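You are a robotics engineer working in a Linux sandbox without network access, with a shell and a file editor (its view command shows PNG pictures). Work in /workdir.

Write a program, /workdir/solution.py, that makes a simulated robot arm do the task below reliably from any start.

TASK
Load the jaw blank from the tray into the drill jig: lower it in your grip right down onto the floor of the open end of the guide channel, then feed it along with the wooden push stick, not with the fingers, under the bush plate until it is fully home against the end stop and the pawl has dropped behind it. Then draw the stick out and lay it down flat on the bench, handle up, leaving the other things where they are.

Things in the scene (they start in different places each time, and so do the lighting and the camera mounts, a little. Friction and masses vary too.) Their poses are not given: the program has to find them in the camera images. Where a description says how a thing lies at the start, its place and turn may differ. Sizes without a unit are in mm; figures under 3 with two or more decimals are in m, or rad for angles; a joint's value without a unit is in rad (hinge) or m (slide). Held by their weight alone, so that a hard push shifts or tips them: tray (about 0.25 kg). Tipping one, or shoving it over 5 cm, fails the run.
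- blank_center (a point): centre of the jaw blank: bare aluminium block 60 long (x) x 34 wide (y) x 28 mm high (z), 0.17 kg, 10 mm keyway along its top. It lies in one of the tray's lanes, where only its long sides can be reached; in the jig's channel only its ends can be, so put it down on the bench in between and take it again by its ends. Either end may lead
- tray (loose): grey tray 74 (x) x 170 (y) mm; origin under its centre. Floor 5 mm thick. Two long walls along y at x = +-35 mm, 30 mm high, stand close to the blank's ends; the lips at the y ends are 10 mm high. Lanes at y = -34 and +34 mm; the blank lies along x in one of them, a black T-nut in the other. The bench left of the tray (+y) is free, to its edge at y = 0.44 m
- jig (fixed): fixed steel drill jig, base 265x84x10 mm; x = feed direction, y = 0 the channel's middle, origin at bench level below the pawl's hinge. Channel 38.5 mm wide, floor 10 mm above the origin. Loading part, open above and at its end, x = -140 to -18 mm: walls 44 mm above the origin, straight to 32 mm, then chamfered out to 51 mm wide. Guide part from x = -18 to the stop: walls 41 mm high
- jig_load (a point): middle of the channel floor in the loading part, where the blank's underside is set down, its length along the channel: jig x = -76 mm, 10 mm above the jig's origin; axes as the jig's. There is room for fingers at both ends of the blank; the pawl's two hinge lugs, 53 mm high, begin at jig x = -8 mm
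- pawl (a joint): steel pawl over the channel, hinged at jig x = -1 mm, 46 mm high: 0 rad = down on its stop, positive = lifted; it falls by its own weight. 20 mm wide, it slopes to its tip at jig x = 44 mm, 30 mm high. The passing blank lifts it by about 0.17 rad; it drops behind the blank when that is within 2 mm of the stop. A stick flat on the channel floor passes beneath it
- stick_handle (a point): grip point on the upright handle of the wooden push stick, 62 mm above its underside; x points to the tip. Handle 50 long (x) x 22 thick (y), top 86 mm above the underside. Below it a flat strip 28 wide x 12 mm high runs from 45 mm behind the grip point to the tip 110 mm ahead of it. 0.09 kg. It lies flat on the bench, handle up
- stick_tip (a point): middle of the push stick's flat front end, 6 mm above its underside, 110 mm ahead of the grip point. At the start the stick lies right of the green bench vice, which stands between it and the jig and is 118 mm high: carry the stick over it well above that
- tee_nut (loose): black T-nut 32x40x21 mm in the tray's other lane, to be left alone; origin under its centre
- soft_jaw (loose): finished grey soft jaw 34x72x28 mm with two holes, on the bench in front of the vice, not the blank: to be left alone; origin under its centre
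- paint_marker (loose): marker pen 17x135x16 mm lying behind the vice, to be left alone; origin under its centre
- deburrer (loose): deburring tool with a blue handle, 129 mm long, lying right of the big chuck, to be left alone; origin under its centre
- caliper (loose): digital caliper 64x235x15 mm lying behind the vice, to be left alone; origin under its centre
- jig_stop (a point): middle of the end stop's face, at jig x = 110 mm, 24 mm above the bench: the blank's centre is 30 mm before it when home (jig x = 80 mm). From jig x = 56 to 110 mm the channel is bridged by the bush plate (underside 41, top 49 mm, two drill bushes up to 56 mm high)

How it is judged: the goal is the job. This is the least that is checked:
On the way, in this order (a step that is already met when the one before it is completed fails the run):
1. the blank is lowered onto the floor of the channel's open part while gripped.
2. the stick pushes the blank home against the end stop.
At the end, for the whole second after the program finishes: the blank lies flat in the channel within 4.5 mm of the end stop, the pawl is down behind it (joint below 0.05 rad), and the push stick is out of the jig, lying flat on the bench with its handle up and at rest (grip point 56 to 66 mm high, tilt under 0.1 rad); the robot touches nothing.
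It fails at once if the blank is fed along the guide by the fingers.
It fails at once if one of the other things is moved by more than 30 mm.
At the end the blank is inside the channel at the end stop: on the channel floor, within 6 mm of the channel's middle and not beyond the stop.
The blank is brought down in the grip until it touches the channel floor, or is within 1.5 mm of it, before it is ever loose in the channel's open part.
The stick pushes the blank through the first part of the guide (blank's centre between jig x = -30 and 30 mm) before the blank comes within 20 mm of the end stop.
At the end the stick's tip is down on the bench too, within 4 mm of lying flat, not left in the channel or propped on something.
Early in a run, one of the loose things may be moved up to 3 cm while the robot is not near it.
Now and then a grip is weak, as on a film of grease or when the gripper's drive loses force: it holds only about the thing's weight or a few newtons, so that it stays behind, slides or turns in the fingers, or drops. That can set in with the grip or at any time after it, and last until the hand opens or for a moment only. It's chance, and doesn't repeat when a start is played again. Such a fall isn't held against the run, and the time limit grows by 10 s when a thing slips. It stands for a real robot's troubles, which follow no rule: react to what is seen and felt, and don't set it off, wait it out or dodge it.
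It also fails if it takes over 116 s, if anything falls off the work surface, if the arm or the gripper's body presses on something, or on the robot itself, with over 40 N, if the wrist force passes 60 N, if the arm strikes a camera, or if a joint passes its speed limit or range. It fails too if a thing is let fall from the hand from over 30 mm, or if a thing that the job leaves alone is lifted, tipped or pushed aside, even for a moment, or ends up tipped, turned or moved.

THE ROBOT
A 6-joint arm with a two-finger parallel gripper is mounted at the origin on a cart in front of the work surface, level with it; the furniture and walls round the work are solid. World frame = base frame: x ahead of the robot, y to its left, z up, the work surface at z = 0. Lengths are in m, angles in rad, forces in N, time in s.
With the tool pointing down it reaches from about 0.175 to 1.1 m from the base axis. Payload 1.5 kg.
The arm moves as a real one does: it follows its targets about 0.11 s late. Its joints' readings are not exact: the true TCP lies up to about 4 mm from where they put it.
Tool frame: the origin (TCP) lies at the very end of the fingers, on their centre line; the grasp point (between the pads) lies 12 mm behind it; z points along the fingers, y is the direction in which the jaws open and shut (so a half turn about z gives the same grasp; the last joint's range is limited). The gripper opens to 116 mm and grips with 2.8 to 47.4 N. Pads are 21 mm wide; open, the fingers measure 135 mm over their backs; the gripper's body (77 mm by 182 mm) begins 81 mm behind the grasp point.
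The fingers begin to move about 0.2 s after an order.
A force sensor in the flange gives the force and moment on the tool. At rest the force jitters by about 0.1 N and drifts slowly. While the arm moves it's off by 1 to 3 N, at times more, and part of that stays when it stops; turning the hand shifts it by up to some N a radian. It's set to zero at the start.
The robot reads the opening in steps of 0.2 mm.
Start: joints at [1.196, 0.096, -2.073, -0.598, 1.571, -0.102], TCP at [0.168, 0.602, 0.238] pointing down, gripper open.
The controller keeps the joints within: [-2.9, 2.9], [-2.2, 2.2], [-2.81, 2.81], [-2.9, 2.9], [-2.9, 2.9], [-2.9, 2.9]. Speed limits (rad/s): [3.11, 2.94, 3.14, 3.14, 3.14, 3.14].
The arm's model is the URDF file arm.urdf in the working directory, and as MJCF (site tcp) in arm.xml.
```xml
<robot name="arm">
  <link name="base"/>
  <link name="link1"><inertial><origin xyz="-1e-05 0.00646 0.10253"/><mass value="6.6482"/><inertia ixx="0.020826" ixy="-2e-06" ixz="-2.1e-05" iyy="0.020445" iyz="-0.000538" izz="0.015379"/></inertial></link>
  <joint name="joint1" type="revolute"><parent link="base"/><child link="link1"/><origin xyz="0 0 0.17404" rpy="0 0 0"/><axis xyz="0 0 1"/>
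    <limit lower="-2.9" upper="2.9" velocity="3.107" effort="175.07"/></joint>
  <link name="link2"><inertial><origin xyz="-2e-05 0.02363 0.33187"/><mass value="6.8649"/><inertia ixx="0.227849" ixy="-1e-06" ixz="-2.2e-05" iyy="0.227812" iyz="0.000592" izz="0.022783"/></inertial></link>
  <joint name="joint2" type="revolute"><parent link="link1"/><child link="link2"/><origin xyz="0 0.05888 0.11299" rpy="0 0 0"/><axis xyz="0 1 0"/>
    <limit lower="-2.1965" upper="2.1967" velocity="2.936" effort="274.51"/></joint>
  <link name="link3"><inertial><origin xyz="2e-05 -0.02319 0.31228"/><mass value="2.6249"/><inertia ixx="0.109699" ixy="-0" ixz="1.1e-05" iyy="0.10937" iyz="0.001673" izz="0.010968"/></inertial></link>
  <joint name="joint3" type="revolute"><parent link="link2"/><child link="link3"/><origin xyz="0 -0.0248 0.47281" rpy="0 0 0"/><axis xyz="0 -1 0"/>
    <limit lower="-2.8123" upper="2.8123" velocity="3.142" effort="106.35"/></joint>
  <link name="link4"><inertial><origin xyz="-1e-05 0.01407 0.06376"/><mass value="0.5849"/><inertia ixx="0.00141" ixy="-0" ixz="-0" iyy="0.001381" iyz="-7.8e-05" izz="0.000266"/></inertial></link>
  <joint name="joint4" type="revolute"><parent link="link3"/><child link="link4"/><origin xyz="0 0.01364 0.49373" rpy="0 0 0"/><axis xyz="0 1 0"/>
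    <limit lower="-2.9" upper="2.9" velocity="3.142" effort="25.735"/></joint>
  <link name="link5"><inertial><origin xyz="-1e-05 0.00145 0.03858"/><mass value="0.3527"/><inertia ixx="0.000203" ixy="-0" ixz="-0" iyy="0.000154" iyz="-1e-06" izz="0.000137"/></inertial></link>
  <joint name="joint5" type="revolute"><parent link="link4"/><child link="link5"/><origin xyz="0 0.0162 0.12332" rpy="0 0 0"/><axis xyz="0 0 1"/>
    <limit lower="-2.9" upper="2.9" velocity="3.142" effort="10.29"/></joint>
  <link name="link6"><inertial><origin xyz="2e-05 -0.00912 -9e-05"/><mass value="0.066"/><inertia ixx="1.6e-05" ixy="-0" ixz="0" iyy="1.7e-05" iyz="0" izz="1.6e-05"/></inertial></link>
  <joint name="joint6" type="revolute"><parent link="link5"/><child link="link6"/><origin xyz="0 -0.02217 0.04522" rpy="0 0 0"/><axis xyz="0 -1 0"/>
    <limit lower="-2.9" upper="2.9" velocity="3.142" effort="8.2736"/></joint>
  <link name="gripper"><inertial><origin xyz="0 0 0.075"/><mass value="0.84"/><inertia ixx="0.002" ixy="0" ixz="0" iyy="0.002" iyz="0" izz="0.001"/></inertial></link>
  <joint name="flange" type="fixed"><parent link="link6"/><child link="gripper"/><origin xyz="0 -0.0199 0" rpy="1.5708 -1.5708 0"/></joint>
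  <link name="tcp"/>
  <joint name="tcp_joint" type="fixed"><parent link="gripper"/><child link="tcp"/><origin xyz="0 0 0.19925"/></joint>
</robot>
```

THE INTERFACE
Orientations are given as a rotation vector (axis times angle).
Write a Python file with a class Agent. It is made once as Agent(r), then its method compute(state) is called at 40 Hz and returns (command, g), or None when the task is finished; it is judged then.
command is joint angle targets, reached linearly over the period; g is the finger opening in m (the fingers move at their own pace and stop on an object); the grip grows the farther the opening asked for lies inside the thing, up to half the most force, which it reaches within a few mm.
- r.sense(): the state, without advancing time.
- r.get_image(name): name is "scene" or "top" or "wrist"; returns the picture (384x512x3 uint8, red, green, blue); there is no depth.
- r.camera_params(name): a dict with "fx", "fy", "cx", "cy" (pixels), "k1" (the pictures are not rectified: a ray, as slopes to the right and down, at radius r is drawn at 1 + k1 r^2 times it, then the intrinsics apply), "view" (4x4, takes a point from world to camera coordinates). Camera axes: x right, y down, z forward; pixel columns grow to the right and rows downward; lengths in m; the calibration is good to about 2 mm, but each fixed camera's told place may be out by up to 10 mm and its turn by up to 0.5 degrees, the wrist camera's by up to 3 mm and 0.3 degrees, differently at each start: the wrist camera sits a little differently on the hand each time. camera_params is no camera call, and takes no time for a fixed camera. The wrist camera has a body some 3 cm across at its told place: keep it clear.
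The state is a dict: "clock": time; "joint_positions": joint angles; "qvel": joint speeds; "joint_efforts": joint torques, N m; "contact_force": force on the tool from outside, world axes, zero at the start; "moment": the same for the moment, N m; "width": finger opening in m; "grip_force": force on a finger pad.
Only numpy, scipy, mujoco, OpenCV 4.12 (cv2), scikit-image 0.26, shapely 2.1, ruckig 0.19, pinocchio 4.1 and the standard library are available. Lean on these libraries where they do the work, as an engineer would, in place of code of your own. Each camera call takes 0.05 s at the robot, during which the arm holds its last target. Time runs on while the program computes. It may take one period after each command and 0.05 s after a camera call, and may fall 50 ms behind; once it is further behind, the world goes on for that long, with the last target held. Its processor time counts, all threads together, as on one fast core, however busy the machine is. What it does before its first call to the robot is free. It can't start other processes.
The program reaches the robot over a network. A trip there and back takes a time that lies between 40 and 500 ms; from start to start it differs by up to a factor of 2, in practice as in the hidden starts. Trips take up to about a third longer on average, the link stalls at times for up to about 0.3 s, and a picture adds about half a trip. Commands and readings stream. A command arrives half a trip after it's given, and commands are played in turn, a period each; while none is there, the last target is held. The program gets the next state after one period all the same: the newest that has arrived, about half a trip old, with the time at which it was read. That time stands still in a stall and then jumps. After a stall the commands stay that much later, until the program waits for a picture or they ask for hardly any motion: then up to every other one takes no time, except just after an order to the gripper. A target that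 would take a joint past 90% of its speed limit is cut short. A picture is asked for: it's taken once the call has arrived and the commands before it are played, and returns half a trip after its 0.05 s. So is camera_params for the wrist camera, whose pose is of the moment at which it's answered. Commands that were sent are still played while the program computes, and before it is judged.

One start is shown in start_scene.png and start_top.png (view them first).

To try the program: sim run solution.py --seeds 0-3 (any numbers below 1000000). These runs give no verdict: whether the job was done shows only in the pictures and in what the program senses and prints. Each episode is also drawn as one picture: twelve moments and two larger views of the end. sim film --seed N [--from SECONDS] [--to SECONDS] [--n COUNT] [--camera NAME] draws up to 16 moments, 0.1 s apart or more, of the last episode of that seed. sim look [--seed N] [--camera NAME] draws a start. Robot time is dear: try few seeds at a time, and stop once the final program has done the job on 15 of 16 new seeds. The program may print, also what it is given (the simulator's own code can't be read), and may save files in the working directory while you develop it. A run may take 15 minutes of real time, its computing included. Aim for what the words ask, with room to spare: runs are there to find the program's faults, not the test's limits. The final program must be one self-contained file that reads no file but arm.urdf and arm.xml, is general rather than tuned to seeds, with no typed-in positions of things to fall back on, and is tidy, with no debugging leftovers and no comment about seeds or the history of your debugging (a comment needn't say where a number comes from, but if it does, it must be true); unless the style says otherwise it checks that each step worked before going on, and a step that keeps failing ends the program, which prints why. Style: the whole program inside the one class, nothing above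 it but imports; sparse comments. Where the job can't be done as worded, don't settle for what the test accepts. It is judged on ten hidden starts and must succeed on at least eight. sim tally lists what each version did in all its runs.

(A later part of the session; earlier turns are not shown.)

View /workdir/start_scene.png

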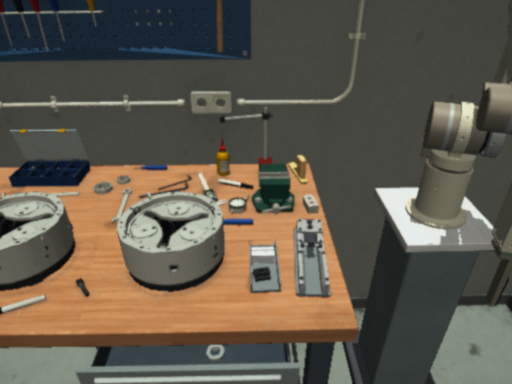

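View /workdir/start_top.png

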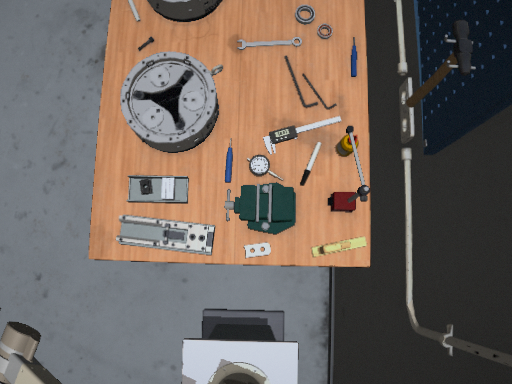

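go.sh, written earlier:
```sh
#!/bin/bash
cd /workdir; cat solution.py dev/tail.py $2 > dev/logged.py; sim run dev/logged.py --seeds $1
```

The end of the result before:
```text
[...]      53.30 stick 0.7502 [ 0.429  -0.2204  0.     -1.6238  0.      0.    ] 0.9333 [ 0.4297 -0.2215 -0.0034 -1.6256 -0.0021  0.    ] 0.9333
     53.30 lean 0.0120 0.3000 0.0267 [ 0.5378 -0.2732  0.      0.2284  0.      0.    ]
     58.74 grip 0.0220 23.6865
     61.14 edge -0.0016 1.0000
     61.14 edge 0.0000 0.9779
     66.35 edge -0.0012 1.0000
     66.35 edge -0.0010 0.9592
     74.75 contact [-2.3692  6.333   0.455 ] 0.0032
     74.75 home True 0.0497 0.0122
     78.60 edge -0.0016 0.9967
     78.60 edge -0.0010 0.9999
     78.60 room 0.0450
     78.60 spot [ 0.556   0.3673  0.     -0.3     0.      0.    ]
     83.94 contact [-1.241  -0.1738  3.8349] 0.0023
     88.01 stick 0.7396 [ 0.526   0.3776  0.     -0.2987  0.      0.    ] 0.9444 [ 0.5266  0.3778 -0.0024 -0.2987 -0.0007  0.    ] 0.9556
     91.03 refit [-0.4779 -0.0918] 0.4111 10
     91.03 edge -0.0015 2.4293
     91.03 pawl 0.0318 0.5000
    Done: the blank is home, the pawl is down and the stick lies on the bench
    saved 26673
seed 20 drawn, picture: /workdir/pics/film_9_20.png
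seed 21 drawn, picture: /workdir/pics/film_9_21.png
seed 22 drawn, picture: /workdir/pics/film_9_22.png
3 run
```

```bash
cd /workdir; python dev/view.py 35965 im 6 7 8 9; cp /tmp/a.png /tmp/c.png; python dev/view.py 26673 im 9 10 11 13;  python dev/view.py 39158 pl 36 75
```

View /tmp/c.png

View /tmp/a.png

View /tmp/b.png

```text
Traceback (most recent call last):
  File "/workdir/dev/view.py", line 6, in <module>
    I=[cv2.putText(cv2.resize(D['S'][k]['im'][...,::-1],None,fx=sc,fy=sc,interpolation=cv2.INTER_CUBIC),'%d t=%.1f'%(k,D['S'][k]['t']),(3,16),0,.6,(0,0,255),2) for k in idx]
                              ~~~~~~^^^
IndexError: list index out of range
```

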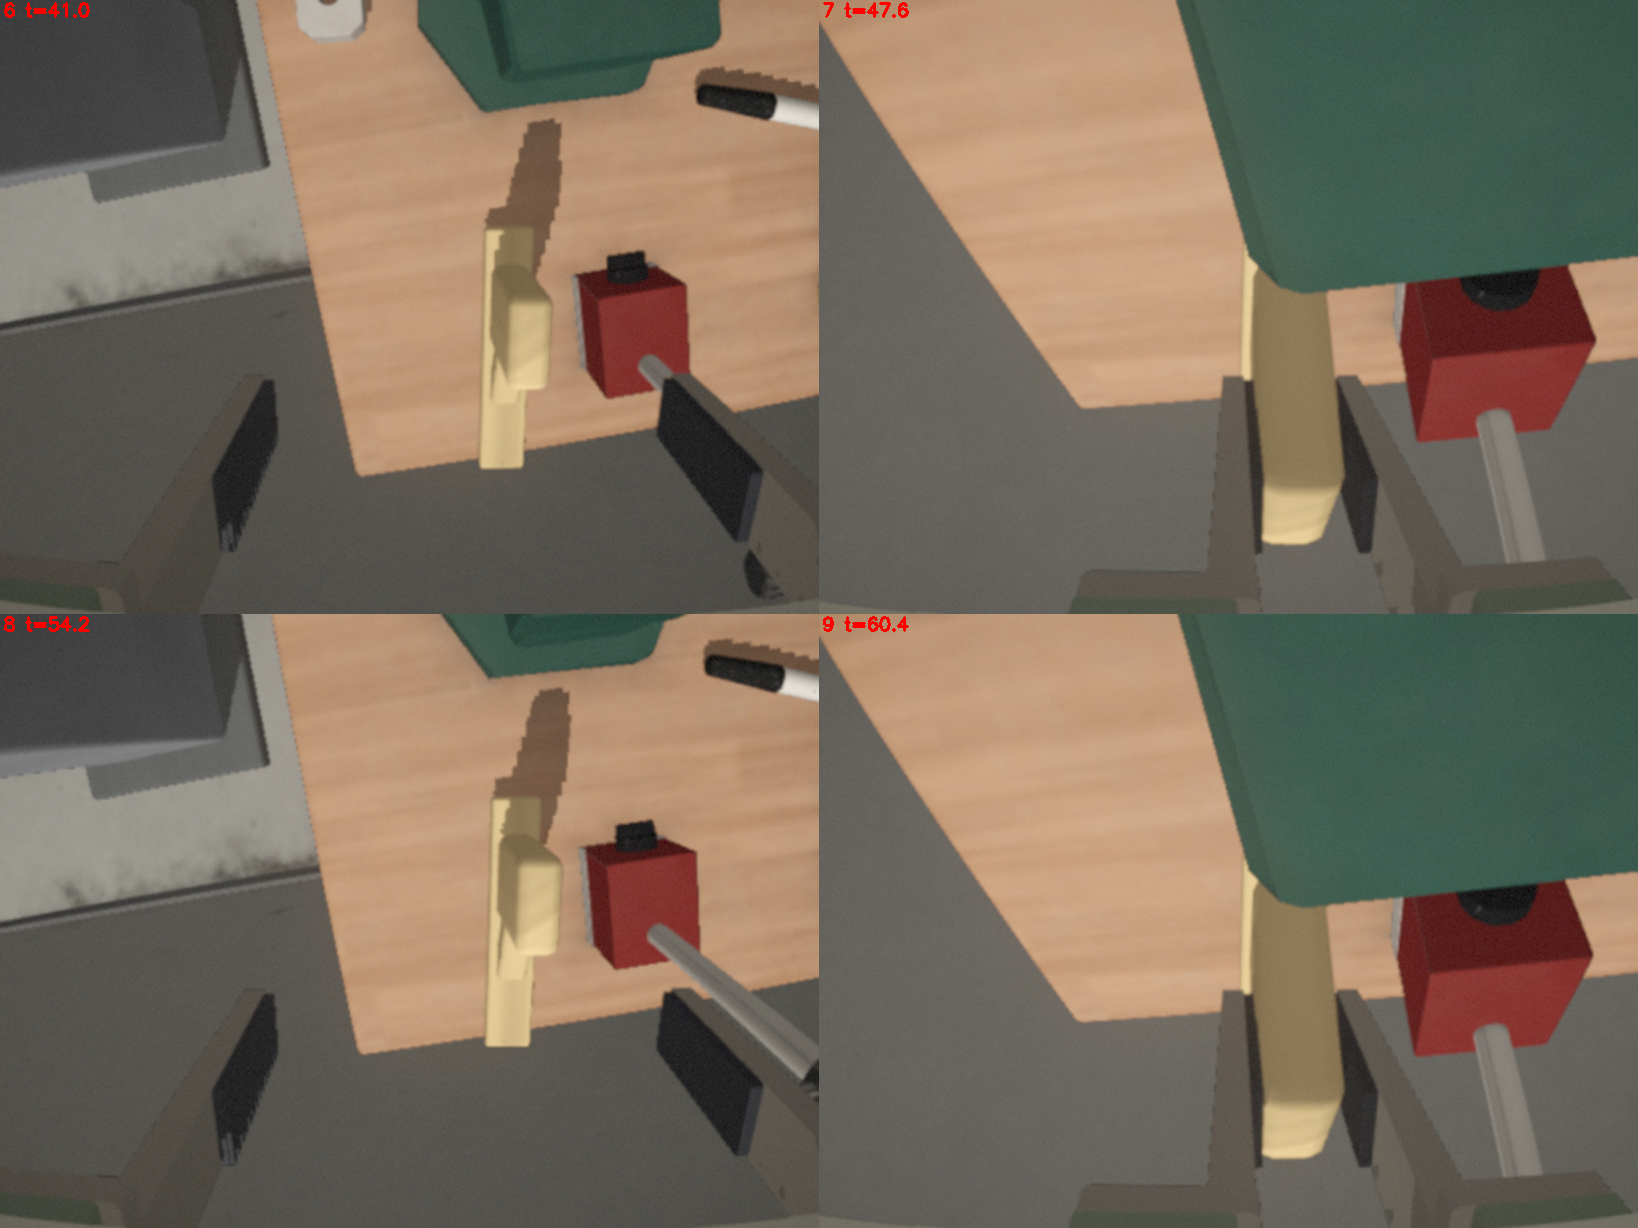

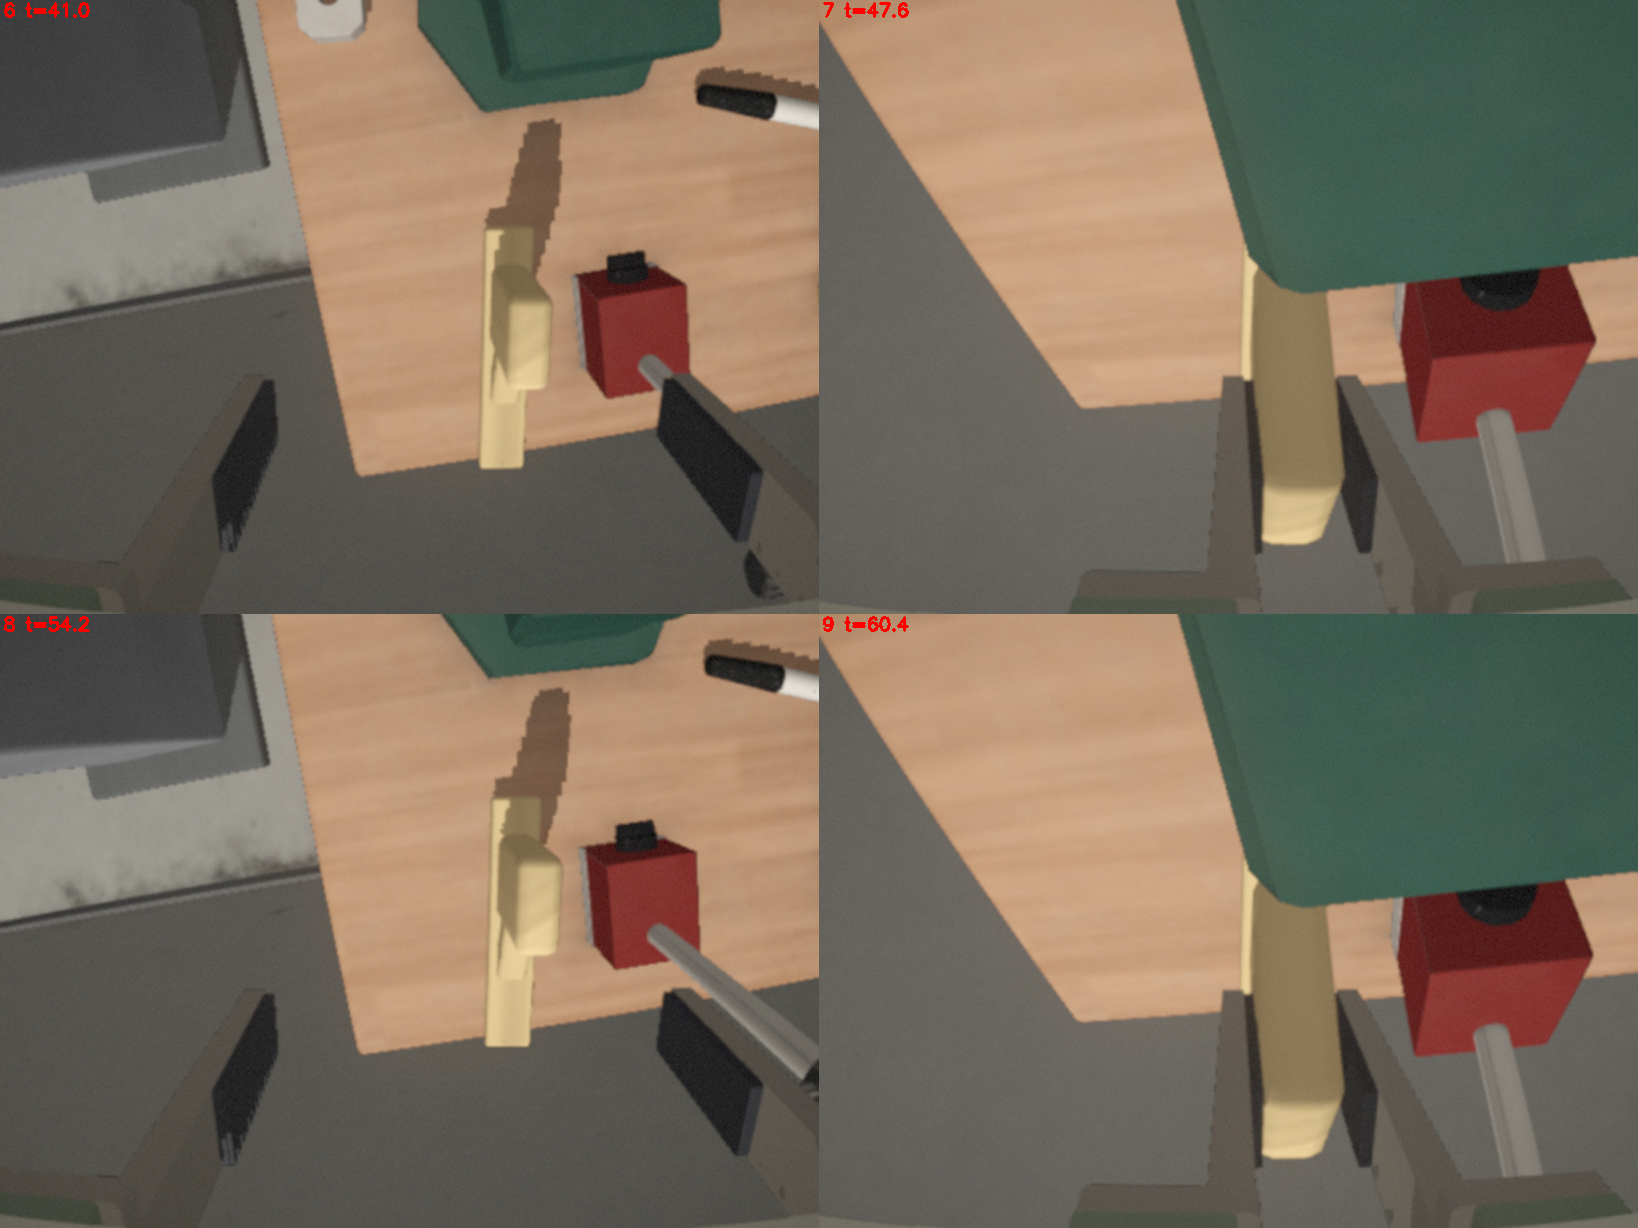

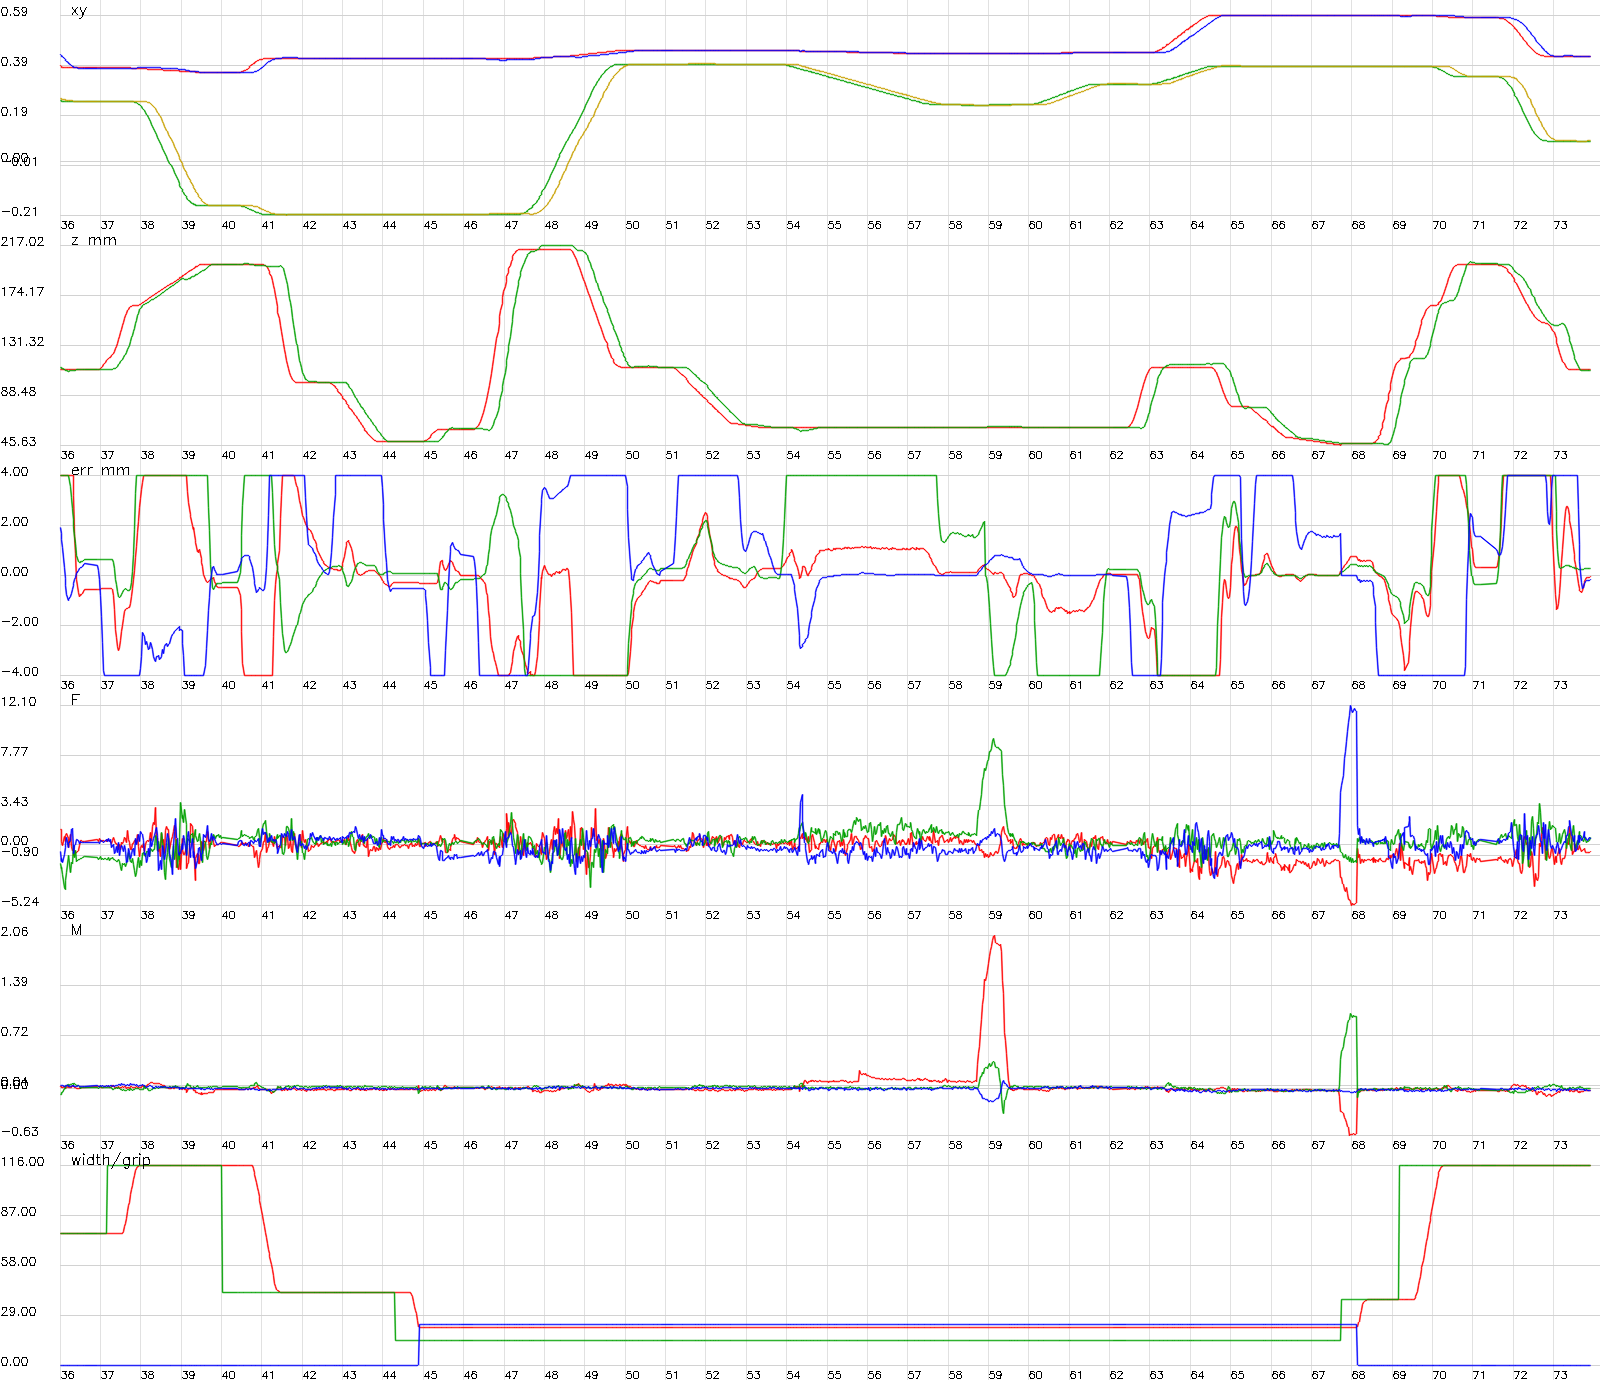

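```bash
cd /workdir; cat > dev/ed.py <<'E'
s=open('/workdir/solution.py').read()
def rep(a,b):
    global s
    assert s.count(a)>=1,a
    s=s.replace(a,b)
def between(a,b,new):
    global s
    i=s.index(a);j=s.index(b,i);s=s[:i]+new+s[j:]
def save(): open('/workdir/solution.py','w').write(s)
E
PYTHONPATH=dev python - <<'E'
from ed import *
between("    STICK_GRIP_Z","    TRAY_FLOOR","""    # The TCP's x and z on the handle and the hand's lean, best first: upright above the centre of mass.
    STICK_GRIPS = ((.012, .049, 0), (.012, .049, .15), (.012, .050, .3), (.002, .052, .3),
                   (.002, .054, .45), (-.008, .056, .5), (-.008, .058, .62))
""")
rep("for self.grip_x, self.lean in self.STICK_GRIPS:","for self.grip_x, height, self.lean in self.STICK_GRIPS:")
rep("(self.grip_x, 0, self.STICK_GRIP_Z)","(self.grip_x, 0, height)")
rep("self.STICK_GRIP_Z + self.tcp[2]","height + self.tcp[2]")
rep("""            if not (yield from self.stick_sits_true()):
                yield from self.set_down(grip)""","""            if not (yield from self.stick_sits_true(check_rear=False)):  # the vice may hide it
                yield from self.set_down(grip)""")
rep("def stick_sits_true(self):","def stick_sits_true(self, check_rear=True):")
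rep("""        return (self.edge_contrast(shot, shot.yellow, self.at(stick, -.046, 0, .006), .010, .002) > .3
                and self.edge_contrast(shot, -shot.yellow, front, .004, .0025) > .3
                and self.state["grip_force"] > self.FIRM)
""","""        edges = [self.edge_contrast(shot, -shot.yellow, front, .004, .0025)]
        if check_rear:
            edges.append(self.edge_contrast(shot, shot.yellow, self.at(stick, -.045), .010, .0025))
        return min(edges) > .3 and self.state["grip_force"] > self.FIRM
""")
save()
E
dev/go.sh 20 > /tmp/o1.txt; dev/go.sh 100-107 >> /tmp/o1.txt; grep -vE " (jig|tray|stand|room|rest|spot|refit|calibrate) \[| room " /tmp/o1.txt | cut -c1-170
```

```text
seed 20: ran (78.06 s, 0.49 s of it while the program computed)
  peaks (forces smoothed over 0.04 s; joint_speed as a share of its limit): {'wrist_N': 15.1, 'joint_speed': 0.69}
  printed:
      0.56 stick [ 0.468  -0.274   0.      1.3984  0.      0.    ] 0.8895
      8.52 blank [ 0.5448  0.2248  0.005  -0.0344  0.      0.    ] 0.9967 1.0000
     12.72 grip 0.0338 23.6896
     17.87 contact [-0.847  -0.1054  4.3537] 0.0021
     21.13 blank [ 0.5531  0.3293  0.     -0.0192  0.      0.    ] 1.0000 1.0000
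     26.43 grip 0.0598 23.6967
     33.85 contact [-0.0908 -0.9932  4.8968] 0.0012
     33.85 floor 0.0107
     36.95 blank [ 0.4207  0.2755  0.01   -1.6032  0.      0.    ] 0.9898 0.9556
     36.95 in jig -0.0762 -0.0005 0.0100 -0.0021
     40.97 stick 0.7454 [ 0.4707 -0.2533  0.     -1.735   0.      0.    ] 0.9889 [ 0.4708 -0.2533 -0.0003 -1.7358 -0.0043  0.    ] 0.9667
     40.97 lean -0.0080 0.6200 0.0287 [ 0.5449 -0.2704  0.      0.1284  0.      0.    ]
     46.08 grip 0.0220 23.6189
     47.79 edge 0.0015 0.5746
     53.03 edge -0.0005 0.5917
     53.03 edge -0.0005 0.8725
     60.90 contact [-0.4132  6.1559  0.7487] 0.0026
     60.90 home True 0.0501 0.0121
     64.49 edge 0.0000 0.5670
     64.49 edge -0.0010 0.9619
     69.64 contact [-0.7526 -0.7075  3.6031] 0.0020
     73.92 stick 0.7465 [ 0.5442  0.3325  0.     -0.2962  0.      0.    ] 1.0000 [ 0.5437  0.3325  0.0014 -0.2935  0.0173  0.    ] 0.9778
     76.58 edge -0.0009 1.2123
     76.58 pawl 0.0119 0.7556
    Done: the blank is home, the pawl is down and the stick lies on the bench
    saved 35965
seed 20 drawn, picture: /workdir/pics/film_10_20.png
1 run
seed 100: ran (77.03 s, 0.57 s of it while the program computed)
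  peaks (forces smoothed over 0.04 s; joint_speed as a share of its limit): {'wrist_N': 12.79, 'joint_speed': 0.63}
  printed:
      0.54 stick [ 0.456  -0.28    0.     -1.3616  0.      0.    ] 0.8887
      8.32 blank [0.5493 0.2565 0.005  0.1128 0.     0.    ] 0.9928 1.0000
     13.10 grip 0.0338 23.6976
     18.25 contact [-1.1098  0.0639  4.1254] 0.0020
     21.55 blank [0.5461 0.3587 0.     0.1191 0.     0.    ] 1.0000 1.0000
     26.97 grip 0.0598 23.6965
     34.10 contact [-0.4957 -0.3355  4.4698] 0.0011
     34.10 floor 0.0106
     37.08 blank [ 0.4333  0.3078  0.01   -1.6843  0.      0.    ] 0.9986 1.0000
     37.08 in jig -0.0770 -0.0001 0.0100 0.0021
     41.36 stick 0.7234 [ 0.4624 -0.214   0.     -1.3874  0.      0.    ] 0.9444 [ 0.4633 -0.2145 -0.0033 -1.3898  0.0018  0.    ] 0.9889
     41.36 lean 0.0120 0 0.0212 [ 0.5385 -0.2766  0.      0.2084  0.      0.    ]
     46.17 grip 0.0220 23.6779
     47.41 edge -0.0005 0.8670
     52.61 edge -0.0015 0.9754
     52.61 edge 0.0005 0.9369
     60.52 contact [ 0.1486  6.2677 -0.0964] 0.0025
     60.52 home True 0.0497 0.0122
     64.05 edge -0.0010 0.9492
     64.05 edge 0.0000 0.9355
     69.21 contact [-1.1385 -0.7256  3.9748] 0.0018
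     72.93 stick 0.7411 [ 0.5378  0.3852  0.     -0.3067  0.      0.    ] 0.9556 [ 0.5388  0.3857 -0.0041 -0.3071 -0.0002  0.    ] 0.9556
     75.55 edge -0.0009 3.0395
     75.55 pawl 0.0352 0.4778
    Done: the blank is home, the pawl is down and the stick lies on the bench
    saved 60069
seed 101: ran (76.88 s, 0.46 s of it while the program computed)
  peaks (forces smoothed over 0.04 s; joint_speed as a share of its limit): {'wrist_N': 15.22, 'joint_speed': 0.69}
  printed:
      0.59 stick [ 0.422  -0.232   0.     -1.4016  0.      0.    ] 0.8690
      8.97 blank [0.5459 0.315  0.005  0.1236 0.     0.    ] 0.9520 0.9889
     13.12 grip 0.0338 23.6854
     18.19 contact [-1.0392 -0.5129  4.0807] 0.0019
     21.27 blank [0.4329 0.3678 0.     0.1065 0.     0.    ] 1.0000 1.0000
     26.53 grip 0.0598 23.6928
     34.11 contact [-0.8061 -0.365   3.6077] 0.0018
     34.11 floor 0.0105
     37.12 blank [ 0.417   0.2503  0.01   -1.5453  0.      0.    ] 0.9975 1.0000
     37.12 in jig -0.0765 0.0016 0.0100 0.0034
     41.03 stick 0.8695 [ 0.3899 -0.2001  0.     -1.3765  0.      0.    ] 0.9667 [ 0.3903 -0.2008 -0.003  -1.3774 -0.0037  0.    ] 0.9667
     41.03 lean 0.0120 0 0.0531 [ 0.539  -0.2759  0.      0.2184  0.      0.    ]
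     45.58 grip 0.0220 23.6831
     46.83 edge 0.0000 0.7516
     51.94 edge -0.0010 0.8990
     51.94 edge 0.0005 0.9848
     59.54 contact [-0.7465  6.0057  0.1375] 0.0022
     59.54 home True 0.0489 0.0121
     63.09 edge -0.0010 0.9425
     63.09 edge 0.0010 0.9930
     68.69 contact [-0.6397 -1.0753  4.1573] 0.0021
     72.57 stick 0.7528 [0.5136 0.4033 0.     0.0011 0.     0.    ] 0.9444 [ 0.5145  0.4041 -0.0051 -0.0004 -0.0021  0.    ] 0.9556
     75.41 edge -0.0006 1.3089
     75.41 pawl 0.0068 0.8222
    Done: the blank is home, the pawl is down and the stick lies on the bench
    saved 45893
seed 102: ran (76.32 s, 0.58 s of it while the program computed)
  peaks (forces smoothed over 0.04 s; joint_speed as a share of its limit): {'wrist_N': 12.16, 'joint_speed': 0.68}
  printed:
      0.57 stick [ 0.45   -0.216   0.      1.6984  0.      0.    ] 0.8991
      8.55 blank [ 0.5819  0.1673  0.005  -3.0996  0.      0.    ] 0.9980 1.0000
     12.95 grip 0.0338 23.6948
     18.35 contact [-1.1845 -0.6367  3.7019] 0.0021
     21.46 blank [0.5544 0.3376 0.     0.0549 0.     0.    ] 1.0000 1.0000
     26.59 grip 0.0598 23.6957
     33.92 contact [-1.0353 -0.2017  4.4742] 0.0012
     33.92 floor 0.0108
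     36.92 blank [ 0.4233  0.2627  0.01   -1.6182  0.      0.    ] 0.9988 1.0000
     36.92 in jig -0.0768 0.0007 0.0100 0.0021
     40.84 stick 0.7177 [ 0.4103 -0.1942  0.     -1.4402  0.      0.    ] 0.9556 [ 0.4101 -0.1942  0.0016 -1.4365  0.0299  0.    ] 0.9556
     40.84 lean 0.0120 0 0.0435 [ 0.5408 -0.2737  0.      0.1284  0.      0.    ]
     45.33 grip 0.0220 23.6972
     46.58 edge -0.0005 0.5355
     51.71 edge -0.0015 0.6120
     51.71 edge 0.0005 0.6606
     59.48 contact [-0.4034  6.2412  0.1735] 0.0023
     59.48 home True 0.0497 0.0122
     62.99 edge -0.0010 0.6185
     62.99 edge 0.0000 0.6627
     68.33 contact [-0.904  -0.8111  4.8954] 0.0018
     72.12 stick 0.6373 [0.5624 0.3336 0.     0.0009 0.     0.    ] 0.9444 [ 0.563   0.334  -0.0023  0.0044  0.0183  0.    ] 0.9667
     74.83 edge -0.0012 3.8327
     74.83 pawl -0.0208 0.4111
    Done: the blank is home, the pawl is down and the stick lies on the bench
    saved 18439
seed 103: ran (80.34 s, 0.41 s of it while the program computed)
  peaks (forces smoothed over 0.04 s; joint_speed as a share of its limit): {'wrist_N': 14.06, 'joint_speed': 0.59}
  printed:
      0.61 stick [ 0.43   -0.252   0.      1.5184  0.      0.    ] 0.8850
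      8.78 blank [ 0.5846  0.1644  0.005  -3.1344  0.      0.    ] 0.9772 1.0000
     13.32 grip 0.0338 23.6962
     18.90 contact [-0.5233 -0.2509  3.6254] 0.0027
     22.28 blank [ 0.5674  0.3353  0.     -0.0077  0.      0.    ] 1.0000 1.0000
     27.40 grip 0.0598 23.6979
     34.76 contact [-0.6242 -0.0166  3.5921] 0.0013
     34.76 floor 0.0108
     38.06 blank [ 0.4355  0.2704  0.01   -1.4882  0.      0.    ] 0.9982 1.0000
     38.06 in jig -0.0766 0.0007 0.0100 0.0008
     42.41 stick 0.7750 [ 0.4147 -0.2448  0.     -1.6154  0.      0.    ] 0.9444 [ 0.4146 -0.2448  0.0009 -1.6131  0.0193  0.    ] 0.9667
     42.41 lean 0.0020 0.3000 0.0199 [ 0.5413 -0.2717  0.      0.1284  0.      0.    ]
     47.40 grip 0.0220 23.6969
     49.67 edge -0.0010 0.8535
     54.81 edge -0.0015 0.8554
     54.81 edge -0.0005 0.8748
     62.78 contact [-1.7166  5.8963  0.6794] 0.0024
     62.78 home True 0.0500 0.0122
     66.75 edge -0.0015 0.8228
     66.75 edge -0.0005 0.7225
     72.13 contact [-1.2413  0.1459  3.7487] 0.0021
     76.07 stick 0.7357 [0.5541 0.3288 0.     0.0003 0.     0.    ] 0.9222 [ 0.5548  0.3297 -0.005  -0.0018 -0.0077  0.    ] 0.9444
     78.87 edge -0.0012 3.1524
     78.87 pawl 0.0046 0.5444
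    Done: the blank is home, the pawl is down and the stick lies on the bench
    saved 18925
seed 104: ran (80.47 s, 0.53 s of it while the program computed)
  peaks (forces smoothed over 0.04 s; joint_speed as a share of its limit): {'wrist_N': 15.57, 'joint_speed': 0.59}
  printed:
      0.72 stick [ 0.41   -0.252   0.     -1.5216  0.      0.    ] 0.8967
      9.10 blank [ 0.5958  0.1661  0.005  -3.0922  0.      0.    ] 0.9952 1.0000
     13.65 grip 0.0338 23.6960
     19.23 contact [-0.2917  0.0626  3.9278] 0.0024
     22.62 blank [0.6161 0.3374 0.     0.0662 0.     0.    ] 1.0000 1.0000
     27.94 grip 0.0598 23.6988
     35.41 contact [-0.4284  0.2092  4.0237] 0.0016
     35.41 floor 0.0107
     38.67 blank [ 0.4838  0.2966  0.01   -1.5808  0.      0.    ] 0.9983 1.0000
     38.67 in jig -0.0760 0.0002 0.0100 0.0047
     42.67 stick 0.8685 [ 0.395  -0.236   0.     -1.5182  0.      0.    ] 0.9667 [ 0.3947 -0.2354  0.0043 -1.5151  0.0388  0.    ] 0.9556
     42.67 lean 0.0120 0 0.0364 [ 0.5445 -0.2712  0.      0.1284  0.      0.    ]
     47.77 grip 0.0220 23.6983
     49.23 edge -0.0005 0.8491
     54.31 edge -0.0020 0.9953
     54.31 edge 0.0000 0.9983
     62.35 contact [-1.0527  6.1445  0.4986] 0.0030
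     62.35 home True 0.0502 0.0122
     66.22 edge -0.0020 0.9977
     66.22 edge -0.0010 0.9884
     71.71 contact [-1.0012 -0.3041  4.4939] 0.0023
     75.88 stick 0.7441 [ 0.5734  0.3856  0.     -0.2996  0.      0.    ] 0.9556 [ 0.5741  0.3858 -0.0026 -0.2993  0.0035  0.    ] 0.9889
     78.93 edge -0.0009 1.2824
     78.93 pawl -0.0109 0.8444
    Done: the blank is home, the pawl is down and the stick lies on the bench
    saved 3848
seed 105: ran (76.31 s, 0.55 s of it while the program computed)
  peaks (forces smoothed over 0.04 s; joint_speed as a share of its limit): {'wrist_N': 15.51, 'joint_speed': 0.64}
  printed:
      0.57 stick [ 0.436  -0.23    0.     -1.3616  0.      0.    ] 0.8836
      7.95 blank [ 0.5672  0.1617  0.005  -3.1046  0.      0.    ] 0.9945 1.0000
     12.38 grip 0.0338 23.6644
     17.81 contact [-0.7766  0.3573  3.618 ] 0.0019
     21.01 blank [0.5746 0.3314 0.     0.024  0.     0.    ] 1.0000 1.0000
     26.56 grip 0.0598 23.6975
     33.96 contact [-0.5811 -0.4758  5.3574] 0.0013
     33.96 floor 0.0107
     37.01 blank [ 0.4453  0.2952  0.01   -1.5557  0.      0.    ] 0.9909 0.9889
     37.01 in jig -0.0763 0.0001 0.0100 0.0121
     40.73 stick 0.7570 [ 0.4295 -0.188   0.     -1.3536  0.      0.    ] 0.9556 [ 0.43   -0.1883 -0.0019 -1.3537  0.0009  0.    ] 0.9889
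     40.73 lean 0.0120 0 0.0513 [ 0.5371 -0.2729  0.     -2.9116  0.      0.    ]
     45.58 grip 0.0220 23.6433
     46.83 edge 0.0000 0.8957
     52.10 edge -0.0005 1.0000
     52.10 edge 0.0010 1.0000
     59.77 contact [-0.7405  6.0984  1.123 ] 0.0026
     59.77 home True 0.0491 0.0122
     63.24 edge -0.0010 0.9970
     63.24 edge 0.0005 0.9985
     68.41 contact [-1.1206 -0.1911  4.2454] 0.0019
     72.17 stick 0.7535 [ 0.548   0.3827  0.     -0.2985  0.      0.    ] 0.9444 [ 0.5485  0.3827 -0.0013 -0.2955  0.0187  0.    ] 0.9667
     74.83 edge -0.0015 1.8090
     74.83 pawl 0.0411 0.4333
    Done: the blank is home, the pawl is down and the stick lies on the bench
    saved 25828
seed 106: ran (78.93 s, 0.51 s of it while the program computed)
  peaks (forces smoothed over 0.04 s; joint_speed as a share of its limit): {'wrist_N': 24.04, 'joint_speed': 0.63}
  printed:
      0.62 stick [ 0.412  -0.278   0.     -1.3116  0.      0.    ] 0.9024
      8.65 blank [0.5576 0.192  0.005  0.046  0.     0.    ] 0.9934 1.0000
     13.20 grip 0.0338 23.6958
     18.34 contact [-1.186   0.636   4.2282] 0.0022
     21.78 blank [0.5489 0.2934 0.     0.0639 0.     0.    ] 1.0000 1.0000
     27.13 grip 0.0598 23.7000
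     34.80 contact [-1.2994 -0.0988  3.5262] 0.0019
     34.80 floor 0.0107
     37.83 blank [ 0.4197  0.2797  0.01   -1.4609  0.      0.    ] 0.9946 1.0000
     37.83 in jig -0.0774 0.0019 0.0100 -0.0004
     42.09 stick 0.6832 [ 0.4297 -0.2495  0.     -1.2803  0.      0.    ] 0.9333 [ 0.4307 -0.2501 -0.0033 -1.2807  0.0039  0.    ] 0.9889
     42.09 lean 0.0120 0.3000 0.0242 [ 0.5364 -0.2711  0.      0.1284  0.      0.    ]
     47.12 grip 0.0220 23.6458
     49.19 edge 0.0000 0.7921
     54.21 edge -0.0005 0.7341
     54.21 edge 0.0000 0.7660
     62.13 contact [-2.4515  5.9499  1.074 ] 0.0024
     62.13 home True 0.0497 0.0122
     65.71 edge -0.0005 0.7299
     65.71 edge -0.0005 0.7249
     70.96 contact [-1.1954 -0.0238  3.828 ] 0.0021
     74.78 stick 0.7245 [ 0.5424  0.2926  0.     -0.0033  0.      0.    ] 0.9556 [ 0.5431  0.2931 -0.0028 -0.003   0.0026  0.    ] 0.9778
     77.42 edge -0.0009 2.4196
     77.42 pawl 0.0038 0.5222
    Done: the blank is home, the pawl is down and the stick lies on the bench
    saved 44630
seed 107: ran (78.58 s, 0.53 s of it while the program computed)
  peaks (forces smoothed over 0.04 s; joint_speed as a share of its limit): {'wrist_N': 15.14, 'joint_speed': 0.71}
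  printed:
      0.62 stick [ 0.432  -0.246   0.     -1.3116  0.      0.    ] 0.9035
      9.03 blank [0.5414 0.1373 0.005  3.0468 0.     0.    ] 0.9937 1.0000
     13.60 grip 0.0338 23.6897
     19.10 contact [ 0.0891 -0.2519  4.0506] 0.0022
     22.28 blank [ 0.5513  0.3081  0.     -0.0698  0.      0.    ] 1.0000 1.0000
     27.76 grip 0.0598 23.6916
     35.18 contact [-0.1887 -0.0716  4.0936] 0.0014
     35.18 floor 0.0108
     38.28 blank [ 0.4203  0.243   0.01   -1.5823  0.      0.    ] 0.9922 0.9889
     38.28 in jig -0.0763 0.0012 0.0100 -0.0003
     42.38 stick 0.8323 [ 0.4095 -0.2301  0.     -1.2865  0.      0.    ] 1.0000 [ 0.4089 -0.2295  0.0045 -1.2838  0.0388  0.    ] 0.9667
     42.38 lean 0.0120 0 0.0230 [ 0.5381 -0.275   0.     -2.9116  0.      0.    ]
     47.02 grip 0.0220 23.6740
     48.33 edge 0.0000 0.9382
     53.57 edge -0.0010 1.0000
     53.57 edge 0.0005 0.9524
     61.72 contact [-0.345   6.3385  1.1624] 0.0034
     61.72 home True 0.0491 0.0122
     65.33 edge -0.0020 1.0000
     65.33 edge 0.0000 0.9980
     70.58 contact [-0.8995 -0.1541  3.6717] 0.0021
     74.42 stick 0.7496 [ 0.5386  0.3029  0.     -0.1497  0.      0.    ] 0.9556 [ 0.5385  0.3028  0.0011 -0.146   0.0241  0.    ] 0.9667
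     77.07 edge -0.0009 1.1239
     77.07 pawl 0.0025 0.5556
    Done: the blank is home, the pawl is down and the stick lies on the bench
    saved 12038
seed 100 drawn, picture: /workdir/pics/film_18_100.png
seed 101 drawn, picture: /workdir/pics/film_18_101.png
seed 102 drawn, picture: /workdir/pics/film_18_102.png
seed 103 drawn, picture: /workdir/pics/film_18_103.png
seed 104 drawn, picture: /workdir/pics/film_18_104.png
seed 105 drawn, picture: /workdir/pics/film_18_105.png
seed 106 drawn, picture: /workdir/pics/film_18_106.png
seed 107 drawn, picture: /workdir/pics/film_18_107.png
8 run
```

```bash
cd /workdir; python dev/view.py 44630 pl 10 72
```

View /tmp/b.png

View /workdir/pics/film_18_102.png

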